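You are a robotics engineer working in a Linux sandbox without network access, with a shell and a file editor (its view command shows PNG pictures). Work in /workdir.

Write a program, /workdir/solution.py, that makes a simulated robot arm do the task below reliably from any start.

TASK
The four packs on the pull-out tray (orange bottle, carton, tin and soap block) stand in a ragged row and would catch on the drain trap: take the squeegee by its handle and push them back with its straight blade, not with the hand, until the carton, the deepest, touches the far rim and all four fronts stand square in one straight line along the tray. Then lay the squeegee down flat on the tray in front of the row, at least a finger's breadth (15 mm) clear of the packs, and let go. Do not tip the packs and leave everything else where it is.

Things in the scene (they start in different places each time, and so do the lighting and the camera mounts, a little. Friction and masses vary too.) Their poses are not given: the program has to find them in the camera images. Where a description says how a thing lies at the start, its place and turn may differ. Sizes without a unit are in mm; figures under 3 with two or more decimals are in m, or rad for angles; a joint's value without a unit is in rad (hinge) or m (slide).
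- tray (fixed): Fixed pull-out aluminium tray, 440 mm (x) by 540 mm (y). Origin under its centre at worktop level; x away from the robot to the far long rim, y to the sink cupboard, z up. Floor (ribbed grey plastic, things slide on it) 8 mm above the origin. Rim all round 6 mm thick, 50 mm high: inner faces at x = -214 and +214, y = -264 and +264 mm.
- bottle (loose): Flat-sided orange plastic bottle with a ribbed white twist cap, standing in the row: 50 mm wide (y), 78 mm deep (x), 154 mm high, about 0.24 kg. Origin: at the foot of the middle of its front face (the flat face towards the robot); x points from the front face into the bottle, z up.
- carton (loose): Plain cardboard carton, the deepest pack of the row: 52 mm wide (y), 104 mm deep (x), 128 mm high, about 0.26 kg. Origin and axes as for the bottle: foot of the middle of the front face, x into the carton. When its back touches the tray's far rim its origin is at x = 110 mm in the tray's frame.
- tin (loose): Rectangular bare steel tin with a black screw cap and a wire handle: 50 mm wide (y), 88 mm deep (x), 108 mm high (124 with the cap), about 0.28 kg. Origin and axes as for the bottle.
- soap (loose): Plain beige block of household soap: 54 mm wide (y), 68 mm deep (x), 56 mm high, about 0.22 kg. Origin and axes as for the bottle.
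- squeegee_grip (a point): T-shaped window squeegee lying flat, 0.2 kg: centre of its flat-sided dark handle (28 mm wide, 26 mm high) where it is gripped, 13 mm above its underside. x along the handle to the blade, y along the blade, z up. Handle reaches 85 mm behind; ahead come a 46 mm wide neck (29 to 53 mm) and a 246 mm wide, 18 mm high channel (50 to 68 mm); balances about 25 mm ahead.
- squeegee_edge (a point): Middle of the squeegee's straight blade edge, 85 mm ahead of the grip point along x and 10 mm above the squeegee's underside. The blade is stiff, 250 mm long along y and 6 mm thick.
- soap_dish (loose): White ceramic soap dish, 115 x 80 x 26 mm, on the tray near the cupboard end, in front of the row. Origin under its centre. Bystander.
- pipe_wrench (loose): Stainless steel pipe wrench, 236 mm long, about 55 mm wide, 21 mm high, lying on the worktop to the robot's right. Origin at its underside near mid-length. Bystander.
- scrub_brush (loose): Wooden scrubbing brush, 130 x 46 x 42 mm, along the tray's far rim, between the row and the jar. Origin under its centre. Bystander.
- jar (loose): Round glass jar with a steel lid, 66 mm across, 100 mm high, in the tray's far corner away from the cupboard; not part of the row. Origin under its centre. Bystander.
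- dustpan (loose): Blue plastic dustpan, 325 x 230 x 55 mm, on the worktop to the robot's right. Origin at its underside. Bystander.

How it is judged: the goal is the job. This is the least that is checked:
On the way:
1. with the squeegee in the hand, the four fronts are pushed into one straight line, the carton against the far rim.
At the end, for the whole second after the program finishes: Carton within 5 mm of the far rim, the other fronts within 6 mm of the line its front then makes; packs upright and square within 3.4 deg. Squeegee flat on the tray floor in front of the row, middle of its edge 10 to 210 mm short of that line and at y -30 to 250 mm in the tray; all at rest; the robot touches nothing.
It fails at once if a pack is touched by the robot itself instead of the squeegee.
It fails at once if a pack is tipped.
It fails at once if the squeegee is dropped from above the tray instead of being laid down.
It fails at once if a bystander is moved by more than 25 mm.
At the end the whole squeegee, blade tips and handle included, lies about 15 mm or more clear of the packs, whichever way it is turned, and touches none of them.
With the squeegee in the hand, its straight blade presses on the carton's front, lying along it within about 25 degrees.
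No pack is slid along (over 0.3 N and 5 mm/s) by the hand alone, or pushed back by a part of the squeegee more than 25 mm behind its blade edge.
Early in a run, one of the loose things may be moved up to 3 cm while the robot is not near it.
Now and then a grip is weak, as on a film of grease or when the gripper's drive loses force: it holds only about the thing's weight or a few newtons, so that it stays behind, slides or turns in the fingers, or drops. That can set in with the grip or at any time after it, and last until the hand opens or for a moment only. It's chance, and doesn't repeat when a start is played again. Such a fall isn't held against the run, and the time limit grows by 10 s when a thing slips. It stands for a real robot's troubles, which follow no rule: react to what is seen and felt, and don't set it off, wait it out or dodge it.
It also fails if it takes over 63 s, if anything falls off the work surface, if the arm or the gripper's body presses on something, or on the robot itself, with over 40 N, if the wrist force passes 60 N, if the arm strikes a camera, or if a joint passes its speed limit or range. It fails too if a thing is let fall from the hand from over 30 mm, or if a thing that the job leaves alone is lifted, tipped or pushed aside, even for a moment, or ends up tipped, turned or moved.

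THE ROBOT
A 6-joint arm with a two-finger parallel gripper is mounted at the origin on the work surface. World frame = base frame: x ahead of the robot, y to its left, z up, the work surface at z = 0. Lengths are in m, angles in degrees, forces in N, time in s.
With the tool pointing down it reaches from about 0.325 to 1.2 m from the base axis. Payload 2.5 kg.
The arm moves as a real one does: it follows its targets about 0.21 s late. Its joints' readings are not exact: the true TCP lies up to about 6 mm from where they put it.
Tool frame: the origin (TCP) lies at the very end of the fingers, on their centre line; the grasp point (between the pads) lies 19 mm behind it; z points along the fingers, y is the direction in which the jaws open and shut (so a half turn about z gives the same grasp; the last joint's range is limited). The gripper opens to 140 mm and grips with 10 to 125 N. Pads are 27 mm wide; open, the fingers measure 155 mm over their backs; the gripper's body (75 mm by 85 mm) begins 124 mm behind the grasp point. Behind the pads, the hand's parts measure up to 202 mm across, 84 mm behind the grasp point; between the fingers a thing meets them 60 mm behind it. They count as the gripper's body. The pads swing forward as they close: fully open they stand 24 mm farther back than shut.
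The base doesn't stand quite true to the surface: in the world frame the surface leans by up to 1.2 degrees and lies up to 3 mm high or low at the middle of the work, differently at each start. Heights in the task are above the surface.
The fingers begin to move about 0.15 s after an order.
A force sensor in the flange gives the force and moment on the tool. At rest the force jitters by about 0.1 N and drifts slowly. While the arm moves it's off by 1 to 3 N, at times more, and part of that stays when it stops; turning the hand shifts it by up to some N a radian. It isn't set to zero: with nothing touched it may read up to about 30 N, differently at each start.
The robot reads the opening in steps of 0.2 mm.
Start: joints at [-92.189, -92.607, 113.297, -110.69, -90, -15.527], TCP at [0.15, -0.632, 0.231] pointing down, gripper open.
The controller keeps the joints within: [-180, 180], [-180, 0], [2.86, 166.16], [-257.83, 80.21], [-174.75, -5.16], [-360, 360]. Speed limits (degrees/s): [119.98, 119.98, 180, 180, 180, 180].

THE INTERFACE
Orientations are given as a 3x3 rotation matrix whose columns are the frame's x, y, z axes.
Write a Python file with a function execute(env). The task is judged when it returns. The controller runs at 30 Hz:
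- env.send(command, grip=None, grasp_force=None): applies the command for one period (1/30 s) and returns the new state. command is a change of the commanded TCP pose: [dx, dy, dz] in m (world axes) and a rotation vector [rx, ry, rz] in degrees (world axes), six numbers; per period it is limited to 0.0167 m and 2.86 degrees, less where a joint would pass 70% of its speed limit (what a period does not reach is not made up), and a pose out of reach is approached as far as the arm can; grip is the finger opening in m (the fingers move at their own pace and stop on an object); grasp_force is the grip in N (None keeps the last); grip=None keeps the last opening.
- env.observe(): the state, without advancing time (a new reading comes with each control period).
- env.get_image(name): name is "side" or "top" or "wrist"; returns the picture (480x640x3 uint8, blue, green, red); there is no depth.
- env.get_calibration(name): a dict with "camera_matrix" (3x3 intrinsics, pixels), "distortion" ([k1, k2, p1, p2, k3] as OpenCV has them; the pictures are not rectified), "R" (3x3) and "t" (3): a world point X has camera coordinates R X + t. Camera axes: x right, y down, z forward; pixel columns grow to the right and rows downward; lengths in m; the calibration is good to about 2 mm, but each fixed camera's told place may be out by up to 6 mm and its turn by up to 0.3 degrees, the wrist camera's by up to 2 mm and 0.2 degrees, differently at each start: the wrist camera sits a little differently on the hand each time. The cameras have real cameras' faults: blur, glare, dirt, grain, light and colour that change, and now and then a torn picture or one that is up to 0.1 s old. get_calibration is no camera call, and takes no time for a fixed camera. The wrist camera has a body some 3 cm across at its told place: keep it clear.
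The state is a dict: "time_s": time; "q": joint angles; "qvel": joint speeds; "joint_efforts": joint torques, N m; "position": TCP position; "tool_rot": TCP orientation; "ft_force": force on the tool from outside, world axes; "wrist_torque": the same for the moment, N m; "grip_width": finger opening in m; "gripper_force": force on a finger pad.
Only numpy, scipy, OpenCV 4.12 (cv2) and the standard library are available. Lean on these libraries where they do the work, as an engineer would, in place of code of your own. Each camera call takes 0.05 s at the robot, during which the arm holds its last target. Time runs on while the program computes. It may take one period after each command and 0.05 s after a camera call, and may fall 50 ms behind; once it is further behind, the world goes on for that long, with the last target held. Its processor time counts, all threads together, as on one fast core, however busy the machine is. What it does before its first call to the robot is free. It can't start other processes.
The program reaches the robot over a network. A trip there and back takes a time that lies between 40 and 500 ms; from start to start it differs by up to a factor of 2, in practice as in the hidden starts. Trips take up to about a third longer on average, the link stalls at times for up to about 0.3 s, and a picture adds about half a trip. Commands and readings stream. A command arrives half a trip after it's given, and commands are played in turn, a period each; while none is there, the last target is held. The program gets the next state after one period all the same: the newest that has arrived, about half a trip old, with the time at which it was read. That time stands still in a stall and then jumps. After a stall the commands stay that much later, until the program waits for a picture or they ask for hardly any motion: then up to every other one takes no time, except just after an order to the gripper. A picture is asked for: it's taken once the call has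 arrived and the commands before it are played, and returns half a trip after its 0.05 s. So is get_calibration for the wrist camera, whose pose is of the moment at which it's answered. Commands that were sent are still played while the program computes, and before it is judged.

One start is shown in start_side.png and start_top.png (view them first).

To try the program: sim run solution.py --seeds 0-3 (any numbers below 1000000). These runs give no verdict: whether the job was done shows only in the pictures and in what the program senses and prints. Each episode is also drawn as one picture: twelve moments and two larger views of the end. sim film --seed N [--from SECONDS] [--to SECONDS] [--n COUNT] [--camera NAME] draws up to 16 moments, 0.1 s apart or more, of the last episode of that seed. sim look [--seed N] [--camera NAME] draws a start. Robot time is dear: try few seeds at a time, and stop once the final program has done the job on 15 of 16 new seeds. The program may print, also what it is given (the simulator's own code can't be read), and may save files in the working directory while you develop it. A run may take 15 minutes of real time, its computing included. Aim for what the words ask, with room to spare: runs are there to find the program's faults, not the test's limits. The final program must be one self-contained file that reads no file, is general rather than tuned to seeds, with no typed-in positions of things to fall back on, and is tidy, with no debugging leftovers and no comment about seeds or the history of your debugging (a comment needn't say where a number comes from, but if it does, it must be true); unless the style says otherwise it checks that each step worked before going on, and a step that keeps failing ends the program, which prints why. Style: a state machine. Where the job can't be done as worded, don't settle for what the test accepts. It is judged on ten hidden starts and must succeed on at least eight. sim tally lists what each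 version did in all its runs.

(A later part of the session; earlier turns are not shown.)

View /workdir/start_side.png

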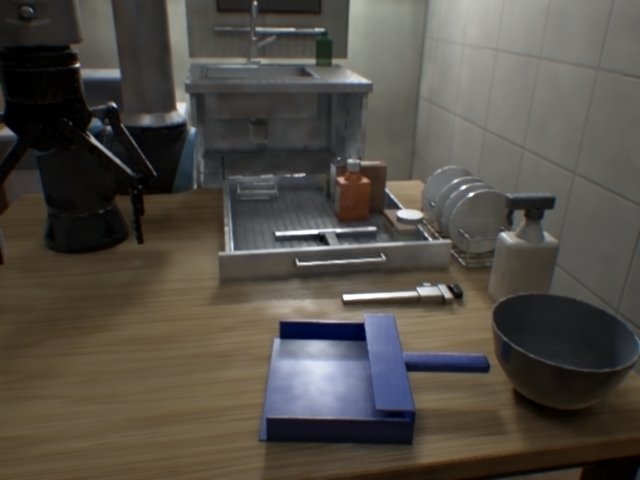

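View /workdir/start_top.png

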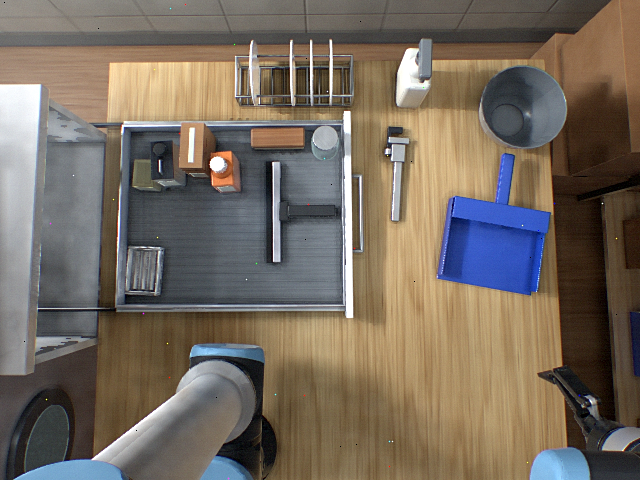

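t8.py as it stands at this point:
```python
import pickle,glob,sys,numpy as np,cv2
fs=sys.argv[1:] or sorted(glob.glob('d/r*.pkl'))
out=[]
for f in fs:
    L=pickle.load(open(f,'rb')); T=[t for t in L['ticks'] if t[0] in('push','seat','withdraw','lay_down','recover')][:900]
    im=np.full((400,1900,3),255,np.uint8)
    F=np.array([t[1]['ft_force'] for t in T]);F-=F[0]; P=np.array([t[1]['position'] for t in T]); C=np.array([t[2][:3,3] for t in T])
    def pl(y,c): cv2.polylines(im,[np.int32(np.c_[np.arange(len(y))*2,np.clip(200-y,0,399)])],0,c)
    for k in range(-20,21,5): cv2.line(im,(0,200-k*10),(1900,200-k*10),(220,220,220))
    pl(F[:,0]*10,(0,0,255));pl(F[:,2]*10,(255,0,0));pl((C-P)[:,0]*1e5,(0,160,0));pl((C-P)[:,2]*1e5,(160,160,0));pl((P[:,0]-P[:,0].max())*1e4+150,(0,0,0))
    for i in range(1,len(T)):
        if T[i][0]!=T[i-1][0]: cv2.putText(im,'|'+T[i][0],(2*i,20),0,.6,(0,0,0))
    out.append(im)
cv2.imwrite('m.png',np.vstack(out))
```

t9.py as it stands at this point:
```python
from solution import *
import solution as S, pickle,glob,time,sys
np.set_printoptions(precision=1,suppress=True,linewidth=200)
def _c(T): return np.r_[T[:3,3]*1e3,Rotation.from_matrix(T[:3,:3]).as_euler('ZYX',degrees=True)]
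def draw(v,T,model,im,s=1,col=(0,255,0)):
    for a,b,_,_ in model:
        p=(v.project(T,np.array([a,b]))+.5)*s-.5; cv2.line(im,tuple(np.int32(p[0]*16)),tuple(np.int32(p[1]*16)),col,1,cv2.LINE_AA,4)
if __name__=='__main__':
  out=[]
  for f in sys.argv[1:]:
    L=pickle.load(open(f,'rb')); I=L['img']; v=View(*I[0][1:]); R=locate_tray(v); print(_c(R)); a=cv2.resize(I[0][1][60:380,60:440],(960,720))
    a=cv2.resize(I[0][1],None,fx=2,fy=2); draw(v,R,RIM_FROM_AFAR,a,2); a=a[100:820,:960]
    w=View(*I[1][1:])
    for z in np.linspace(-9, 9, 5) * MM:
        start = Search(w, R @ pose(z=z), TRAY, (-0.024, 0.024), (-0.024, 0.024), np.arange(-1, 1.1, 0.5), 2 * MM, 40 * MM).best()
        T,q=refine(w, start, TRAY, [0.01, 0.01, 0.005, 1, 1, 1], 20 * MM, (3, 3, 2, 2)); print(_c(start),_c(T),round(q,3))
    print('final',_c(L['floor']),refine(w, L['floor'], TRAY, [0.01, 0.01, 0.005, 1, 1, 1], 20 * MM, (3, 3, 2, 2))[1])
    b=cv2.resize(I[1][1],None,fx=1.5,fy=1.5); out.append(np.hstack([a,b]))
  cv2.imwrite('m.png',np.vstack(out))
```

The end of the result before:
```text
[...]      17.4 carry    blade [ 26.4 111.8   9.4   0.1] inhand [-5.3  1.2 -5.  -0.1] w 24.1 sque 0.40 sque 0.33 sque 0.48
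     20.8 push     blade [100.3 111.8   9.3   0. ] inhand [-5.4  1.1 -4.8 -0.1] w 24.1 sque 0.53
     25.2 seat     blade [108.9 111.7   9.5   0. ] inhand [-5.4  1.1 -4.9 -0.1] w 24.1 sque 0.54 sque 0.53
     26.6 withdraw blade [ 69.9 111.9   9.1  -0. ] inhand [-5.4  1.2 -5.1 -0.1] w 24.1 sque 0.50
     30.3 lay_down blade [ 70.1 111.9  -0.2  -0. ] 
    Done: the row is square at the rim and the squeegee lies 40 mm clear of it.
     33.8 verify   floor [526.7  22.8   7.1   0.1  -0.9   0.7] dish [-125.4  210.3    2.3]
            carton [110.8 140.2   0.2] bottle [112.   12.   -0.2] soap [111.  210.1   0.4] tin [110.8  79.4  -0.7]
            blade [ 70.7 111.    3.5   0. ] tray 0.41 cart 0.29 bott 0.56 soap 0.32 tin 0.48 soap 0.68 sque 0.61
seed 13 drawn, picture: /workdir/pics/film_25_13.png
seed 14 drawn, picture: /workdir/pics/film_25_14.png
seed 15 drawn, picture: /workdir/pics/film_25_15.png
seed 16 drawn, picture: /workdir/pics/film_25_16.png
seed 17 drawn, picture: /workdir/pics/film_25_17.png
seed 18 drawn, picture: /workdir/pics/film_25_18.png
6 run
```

```bash
cd /workdir; python3 t8.py d/r19141.pkl d/r18766.pkl d/r19002.pkl; cat > t12.py <<'E'
from t9 import *
from t9 import _c
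L=pickle.load(open('d/r19141.pkl','rb'))
T=L['ticks'];F=np.array([t[1]['ft_force'] for t in T]);F-=F[150]; i=norm(F,axis=1).argmax()
for t,f in list(zip(T,F))[i-8:i+8]: print(t[0],round(t[1]['time_s'],2),f,t[1]['position']*1e3,round(t[1]['grip_width']*1e3,1),round(t[1]['gripper_force']))
rows=[]
for f,idx in [('19141',[2,3,4,9]),('18766',[4,5,6,8]),('19774',[1,3,6,-1])]:
    I=pickle.load(open(f'd/r{f}.pkl','rb'))['img']; print([i[0] for i in I])
    rows.append(np.hstack([cv2.resize(I[k][1],(480,360),interpolation=cv2.INTER_AREA) for k in idx]))
cv2.imwrite('m2.png',np.vstack(rows))
E
python3 t12.py
```

View /workdir/m2.png

View /workdir/m.png

```text
lay_down 31.54 [-0.4  3.3  0.7] [497.2  42.8  12.8] 24.1 78
lay_down 31.57 [-0.7  3.2  0.9] [497.2  42.8  12.7] 24.1 79
lay_down 31.61 [-0.4  3.6  1.1] [497.2  42.8  12.6] 24.1 79
lay_down 31.64 [-1.6  3.9  3.4] [497.2  42.8  12.5] 24.1 79
lay_down 31.68 [-6.3  4.7 12.6] [497.3  42.7  12.5] 24.1 80
lay_down 31.7 [-9.3  5.3 17.4] [497.3  42.7  12.4] 24.1 80
lay_down 31.74 [-13.4   5.8  24.8] [497.3  42.7  12.4] 24.1 81
lay_down 31.77 [-16.6   6.5  30.2] [497.3  42.7  12.4] 24.1 81
lay_down 31.81 [-19.2   7.   35.3] [497.3  42.7  12.4] 24.1 82
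lay_down 31.84 [-13.3   6.   26.5] [497.4  42.7  12.4] 24.1 81
lay_down 31.88 [-10.1   5.1  17.9] [497.4  42.7  12.5] 24.1 80
lay_down 31.91 [-5.8  4.5 10.8] [497.4  42.7  12.5] 24.1 80
lay_down 31.94 [-2.5  3.9  5.2] [497.3  42.7  12.5] 24.1 79
lay_down 31.98 [-0.5  3.3 -0.1] [497.3  42.7  12.5] 30.0 0
lay_down 32.01 [-0.3  3.1  0. ] [497.3  42.7  12.5] 37.9 0
lay_down 32.04 [-0.1  2.9  0. ] [497.3  42.7  12.6] 46.4 0
['find_tray', 'survey', 'approach', 'grasp', 'lift', 'carry', 'carry', 'carry', 'push', 'seat', 'seat', 'withdraw', 'verify']
['find_tray', 'survey', 'approach', 'grasp', 'lift', 'carry', 'carry', 'carry', 'approach', 'grasp', 'lift', 'carry', 'push', 'seat', 'seat', 'withdraw', 'verify']
['find_tray', 'survey', 'approach', 'grasp', 'lift', 'carry', 'carry', 'carry', 'push', 'seat', 'seat', 'withdraw', 'verify']
```

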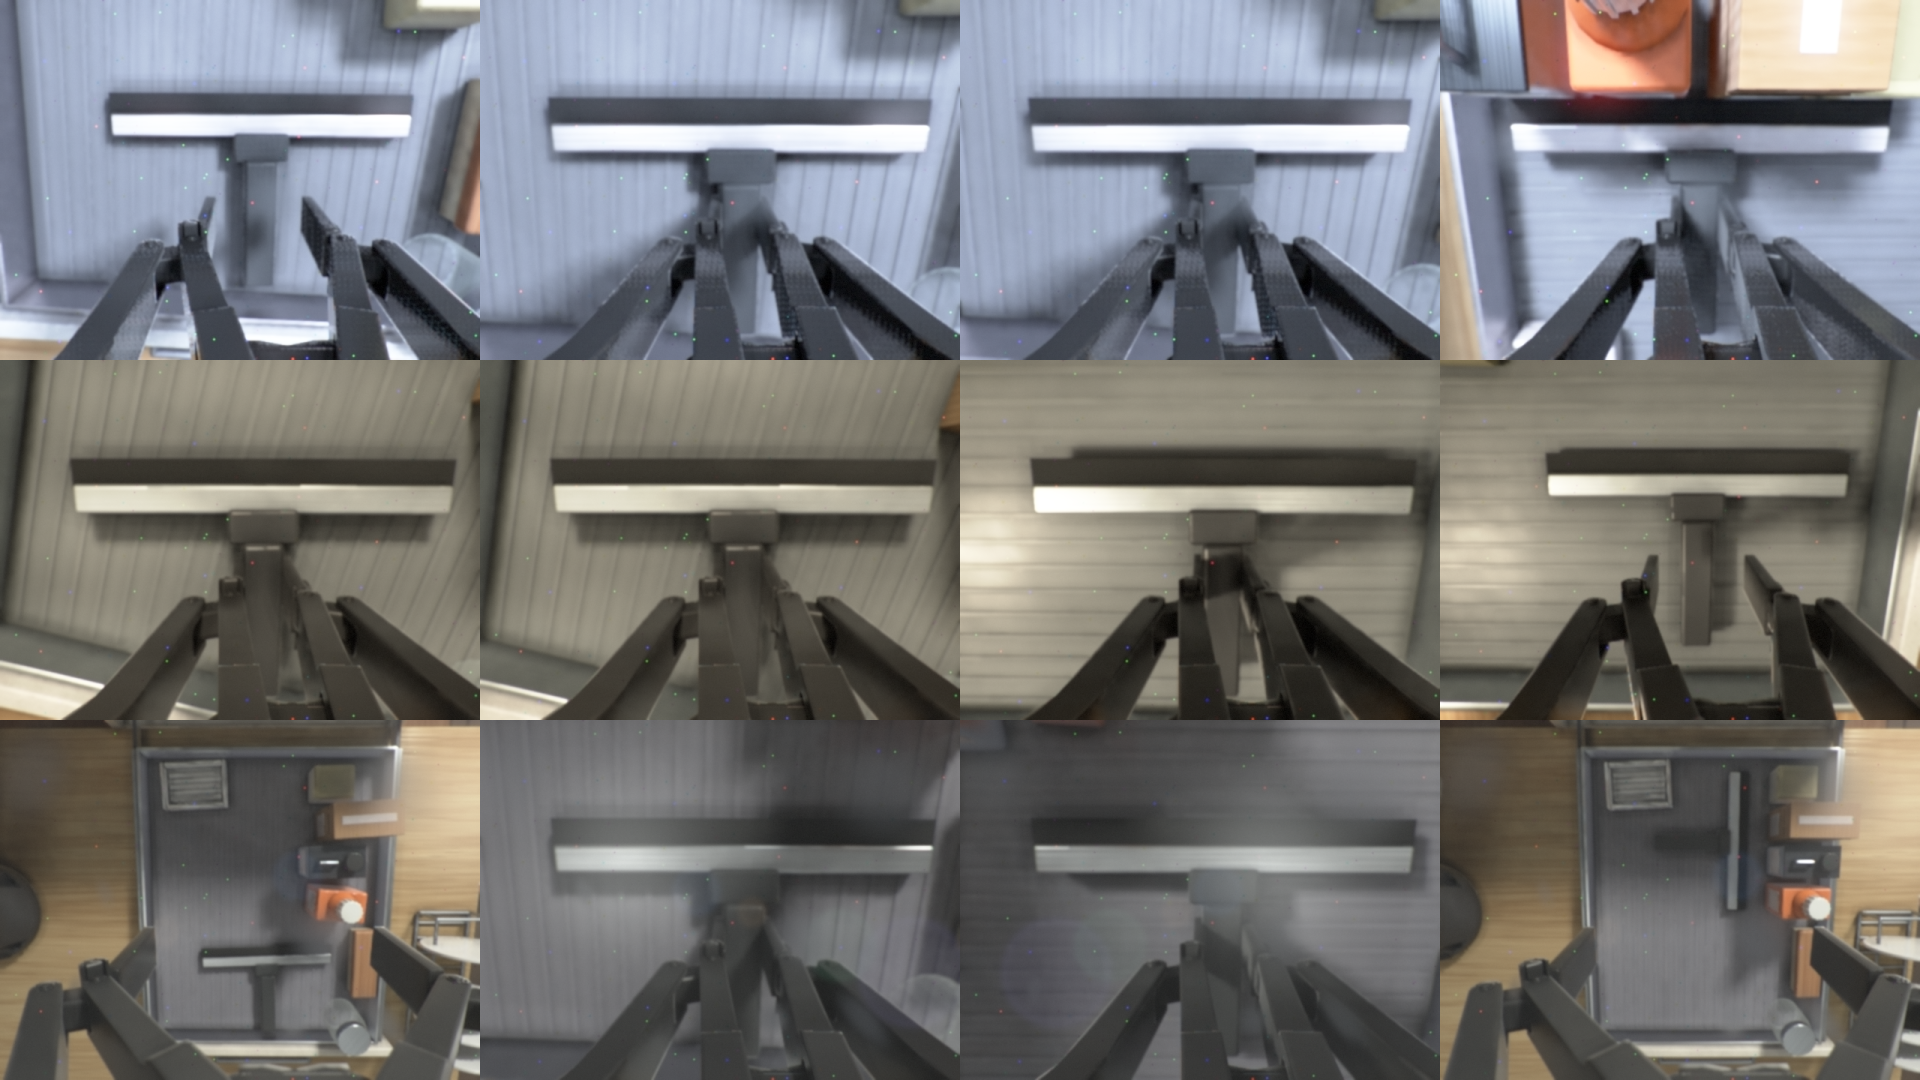

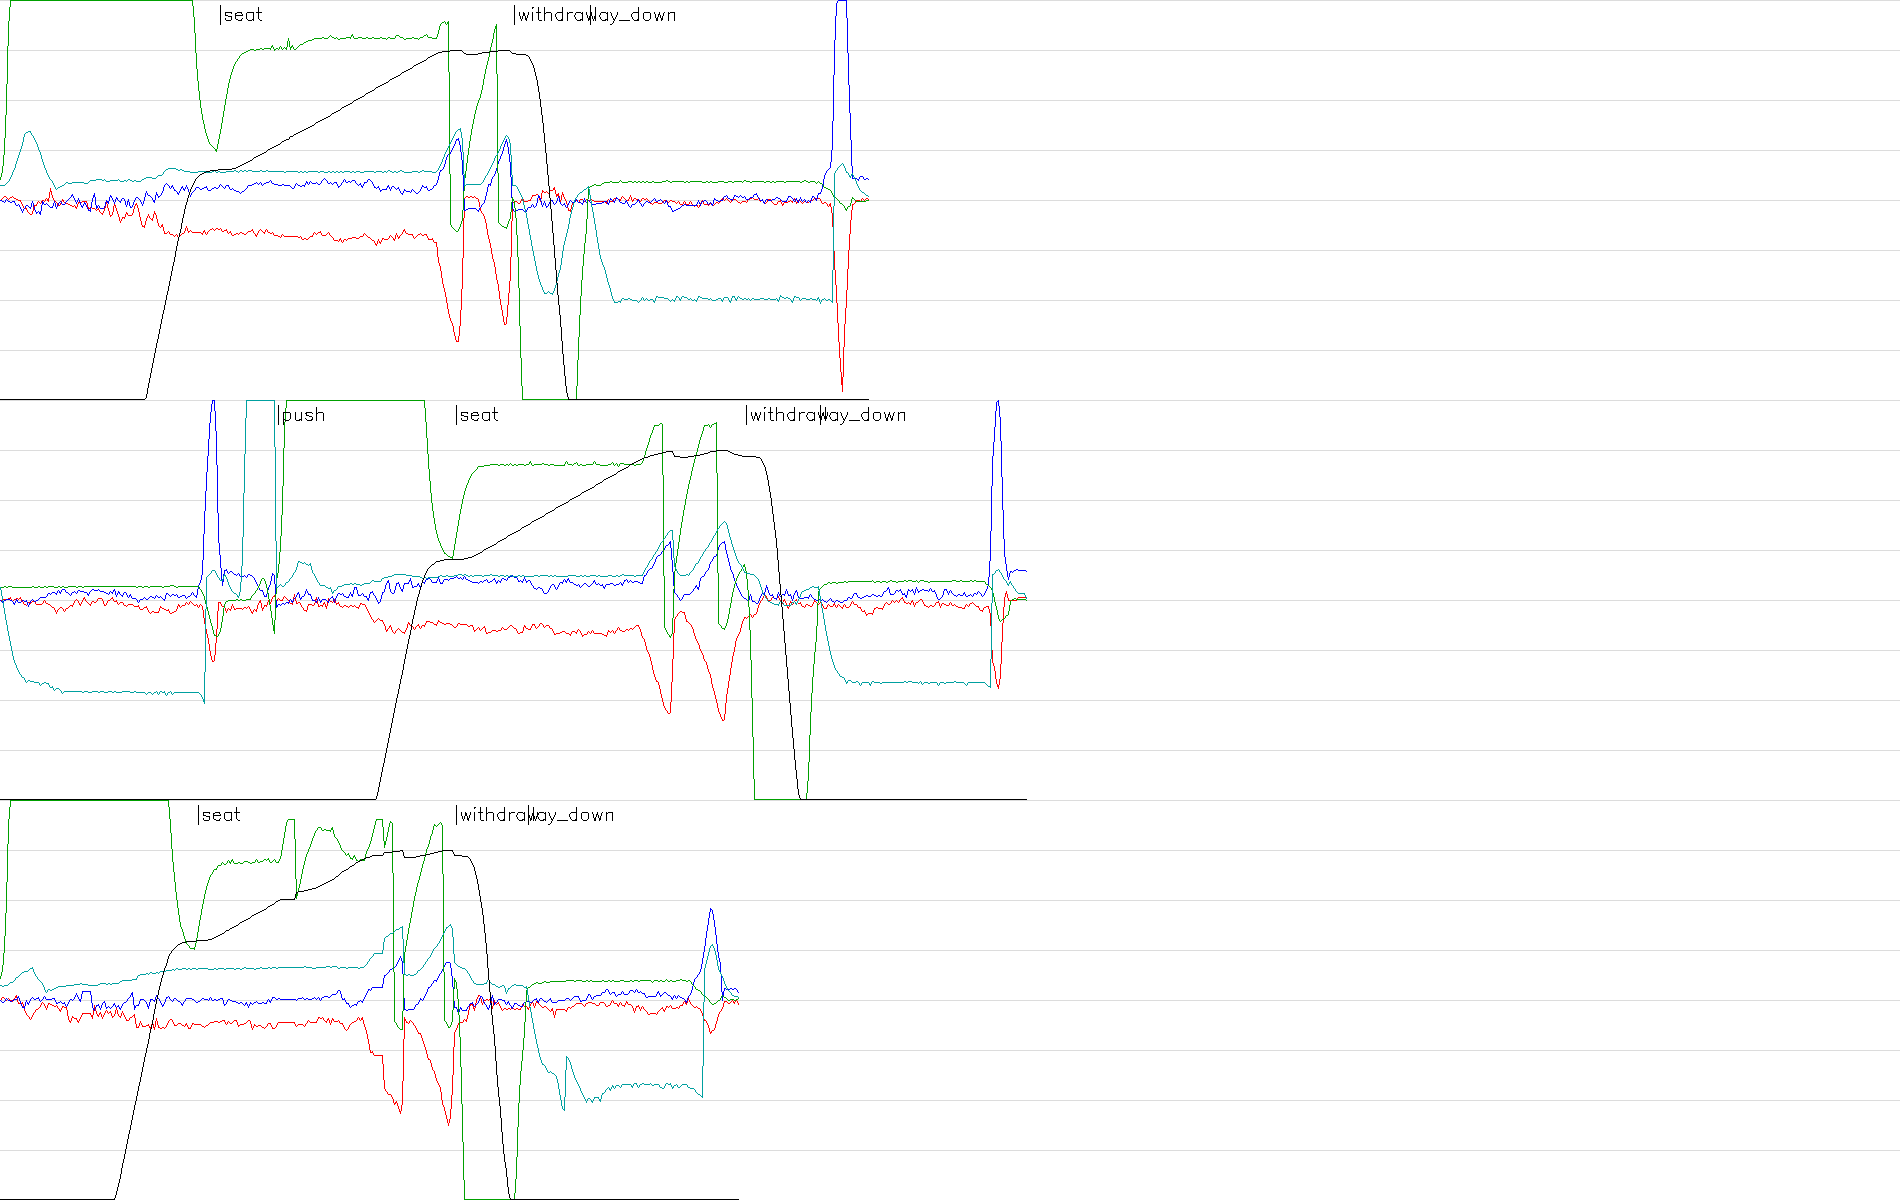

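```bash
cd /workdir; cat > t13.py <<'E'
from t9 import *
from t9 import _c
G=[]
for f in sorted(glob.glob('d/r*.pkl')):
    L=pickle.load(open(f,'rb')); I=L['img']; s=L['ticks'][-1][1]
    grp=None
    # camera_from_hand is the same in all runs
    D=pickle.load(open('d/q18681.pkl','rb'))['s']; H=np.eye(4);H[:3,:3]=D[2]['tool_rot']*[1,-1,-1];H[:3,3]=D[2]['position']; CH=camera_pose(D[1])@H
    for i in I:
        if i[0]=='grasp': grp=[];G.append((f,grp))
        if i[0] in('grasp','lift','carry','push','seat','withdraw'): grp.append(View(i[1],i[2],CH))
def head(we,wb,wc=3):
    return [edge(85,-125,85,125,13,-1,wb)]+([edge(68,-125,85,-125,13,-1,we),edge(68,125,85,125,13,1,we)] if we else [])+[edge(68,-123,68,123,18,1,1.5),edge(50,-123,50,-25,18,-1),edge(50,25,50,123,18,-1),edge(51,-123,67,-123,18,1,wc),edge(51,123,67,123,18,-1,wc)]
st=pose(-.005,.001,-.0055)
fr=[0.01, 0.01, 0.01, 3, 0, 0]
def multi(v,m): return max((refine(v,st,m,fr,8*MM,r) for r in ((3,2,2),(8,6,3,2))),key=support_of)
for name,fn in [('old',lambda v:refine(v,st,head(2,1),fr,8*MM,(8,6,3,2))),('multi',lambda v:multi(v,head(2,1))),('chan',lambda v:refine(v,st,head(0,.4,5),fr,8*MM,(8,6,3,2))),('chan.7',lambda v:refine(v,st,head(.7,.4,5),fr,8*MM,(8,6,3,2))),('chanmulti',lambda v:multi(v,head(.7,.4,5)))]:
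    print(name)
    for f,g in G:
        if len(g)<2: continue
        R=[fn(v) for v in g]; C=np.array([_c(r[0])[:4] for r in R]); print('  ',f,np.median(C,0),np.ptp(C,axis=0),'%.2f'%min(r[1] for r in R))
E
python3 t13.py
```

```text
old
   d/r17949.pkl [-5.2  1.9 -6.1 -0.2] [0.2 2.4 4.6 0.3] 0.58
   d/r18364.pkl [-5.2  0.6 -5.1  0. ] [0.3 0.2 0.7 0.3] 0.56
   d/r18766.pkl [-5.5  1.4 -5.  -0.1] [0.5 2.2 4.3 0.3] 0.45
   d/r18766.pkl [-4.9  1.6 -5.6 -0.2] [0.7 0.4 0.5 0.5] 0.43
   d/r19002.pkl [-5.5  0.9 -5.9 -0.1] [0.6 5.  7.3 0.4] 0.56
   d/r19141.pkl [-5.1  3.1 -6.4 -0.2] [0.3 7.1 3.8 0.4] 0.51
   d/r19774.pkl [-5.4  1.1 -4.9 -0.1] [0.5 0.3 0.4 0.1] 0.33
   d/r21636.pkl [-5.2  1.5 -5.7 -0. ] [0.2 0.4 0.5 0.1] 0.56
   d/r22490.pkl [-5.   2.7 -5.  -0.1] [0.2 0.3 0.9 0.2] 0.55
multi
   d/r17949.pkl [-5.2  1.9 -6.1 -0.2] [0.2 2.3 4.5 0.3] 0.58
   d/r18364.pkl [-5.1  0.6 -5.1  0. ] [0.3 0.2 0.7 0.2] 0.56
   d/r18766.pkl [-5.5  1.4 -7.5 -0.1] [ 1.3  8.6 12.2  0.3] 0.45
   d/r18766.pkl [-4.9  1.6 -5.6 -0.2] [0.7 0.4 0.5 0.5] 0.43
   d/r19002.pkl [-5.5  0.9 -5.9 -0.1] [0.6 5.  7.3 0.4] 0.56
   d/r19141.pkl [-5.1  3.  -6.4 -0.2] [0.3 5.7 3.8 0.4] 0.51
   d/r19774.pkl [-5.4  1.1 -4.9 -0.1] [0.5 0.4 0.4 0.2] 0.33
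   d/r21636.pkl [-5.2  1.5 -5.7 -0. ] [0.2 0.4 0.4 0.1] 0.56
   d/r22490.pkl [-5.   2.7 -5.  -0.1] [0.2 0.3 0.9 0.2] 0.55
chan
   d/r17949.pkl [-5.3  3.6 -9.1 -0.1] [0.2 2.4 4.6 0.2] 0.61
   d/r18364.pkl [-5.1  0.6 -5.2  0. ] [0.3 0.2 0.7 0.1] 0.63
   d/r18766.pkl [-5.5  1.5 -8.1 -0.1] [ 1.6  9.3 12.7  0.2] 0.56
   d/r18766.pkl [-5.2  1.6 -5.8 -0.2] [0.8 3.4 6.7 0.5] 0.52
   d/r19002.pkl [-5.6  1.  -6.  -0.1] [0.6 6.6 5.8 0.4] 0.60
   d/r19141.pkl [-5.3  1.1 -9.8 -0.2] [0.5 5.6 5.9 0.4] 0.55
   d/r19774.pkl [-5.4  1.2 -5.1 -0.1] [0.5 0.5 0.5 0.3] 0.42
   d/r21636.pkl [-5.2  1.5 -5.8 -0. ] [0.4 2.2 3.5 0.2] 0.57
   d/r22490.pkl [-5.   2.7 -5.2 -0.1] [0.3 0.3 0.7 0.2] 0.64
chan.7
   d/r17949.pkl [-5.1  1.8 -5.7 -0.2] [0.2 0.4 1.1 0.3] 0.62
   d/r18364.pkl [-5.1  0.6 -5.2  0. ] [0.3 0.2 0.6 0.1] 0.63
   d/r18766.pkl [-5.2  1.4 -4.9 -0.1] [0.6 0.1 1.3 0.3] 0.54
   d/r18766.pkl [-4.9  1.6 -5.7 -0.3] [0.7 0.4 0.5 0.5] 0.52
   d/r19002.pkl [-5.7 -0.3 -7.8 -0.1] [0.6 4.7 7.  0.4] 0.54
   d/r19141.pkl [-5.1  3.2 -6.2 -0.2] [0.4 5.1 6.4 0.5] 0.54
   d/r19774.pkl [-5.4  1.1 -5.1 -0.1] [0.5 0.5 0.5 0.3] 0.41
   d/r21636.pkl [-5.2  1.5 -5.7 -0. ] [0.2 0.4 0.4 0.2] 0.57
   d/r22490.pkl [-5.   2.7 -5.1 -0.1] [0.3 0.2 0.7 0.2] 0.63
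chanmulti
   d/r17949.pkl [-5.1  1.8 -5.7 -0.2] [0.2 0.4 1.1 0.3] 0.62
   d/r18364.pkl [-5.1  0.7 -5.2  0. ] [0.3 0.2 0.6 0.1] 0.63
   d/r18766.pkl [-5.2  1.4 -4.9 -0.1] [0.6 0.1 1.3 0.3] 0.54
   d/r18766.pkl [-4.9  1.6 -5.7 -0.3] [0.7 0.4 0.5 0.5] 0.52
   d/r19002.pkl [-5.7 -0.4 -7.9 -0.1] [0.6 4.6 6.8 0.4] 0.54
   d/r19141.pkl [-5.1  3.1 -6.2 -0.2] [0.4 5.4 6.4 0.5] 0.54
   d/r19774.pkl [-5.4  1.1 -5.1 -0.1] [0.6 0.5 0.5 0.3] 0.42
   d/r21636.pkl [-5.2  1.5 -5.7 -0. ] [0.2 0.4 0.4 0.2] 0.57
   d/r22490.pkl [-5.   2.7 -5.1 -0.1] [0.3 0.2 0.7 0.2] 0.63
```

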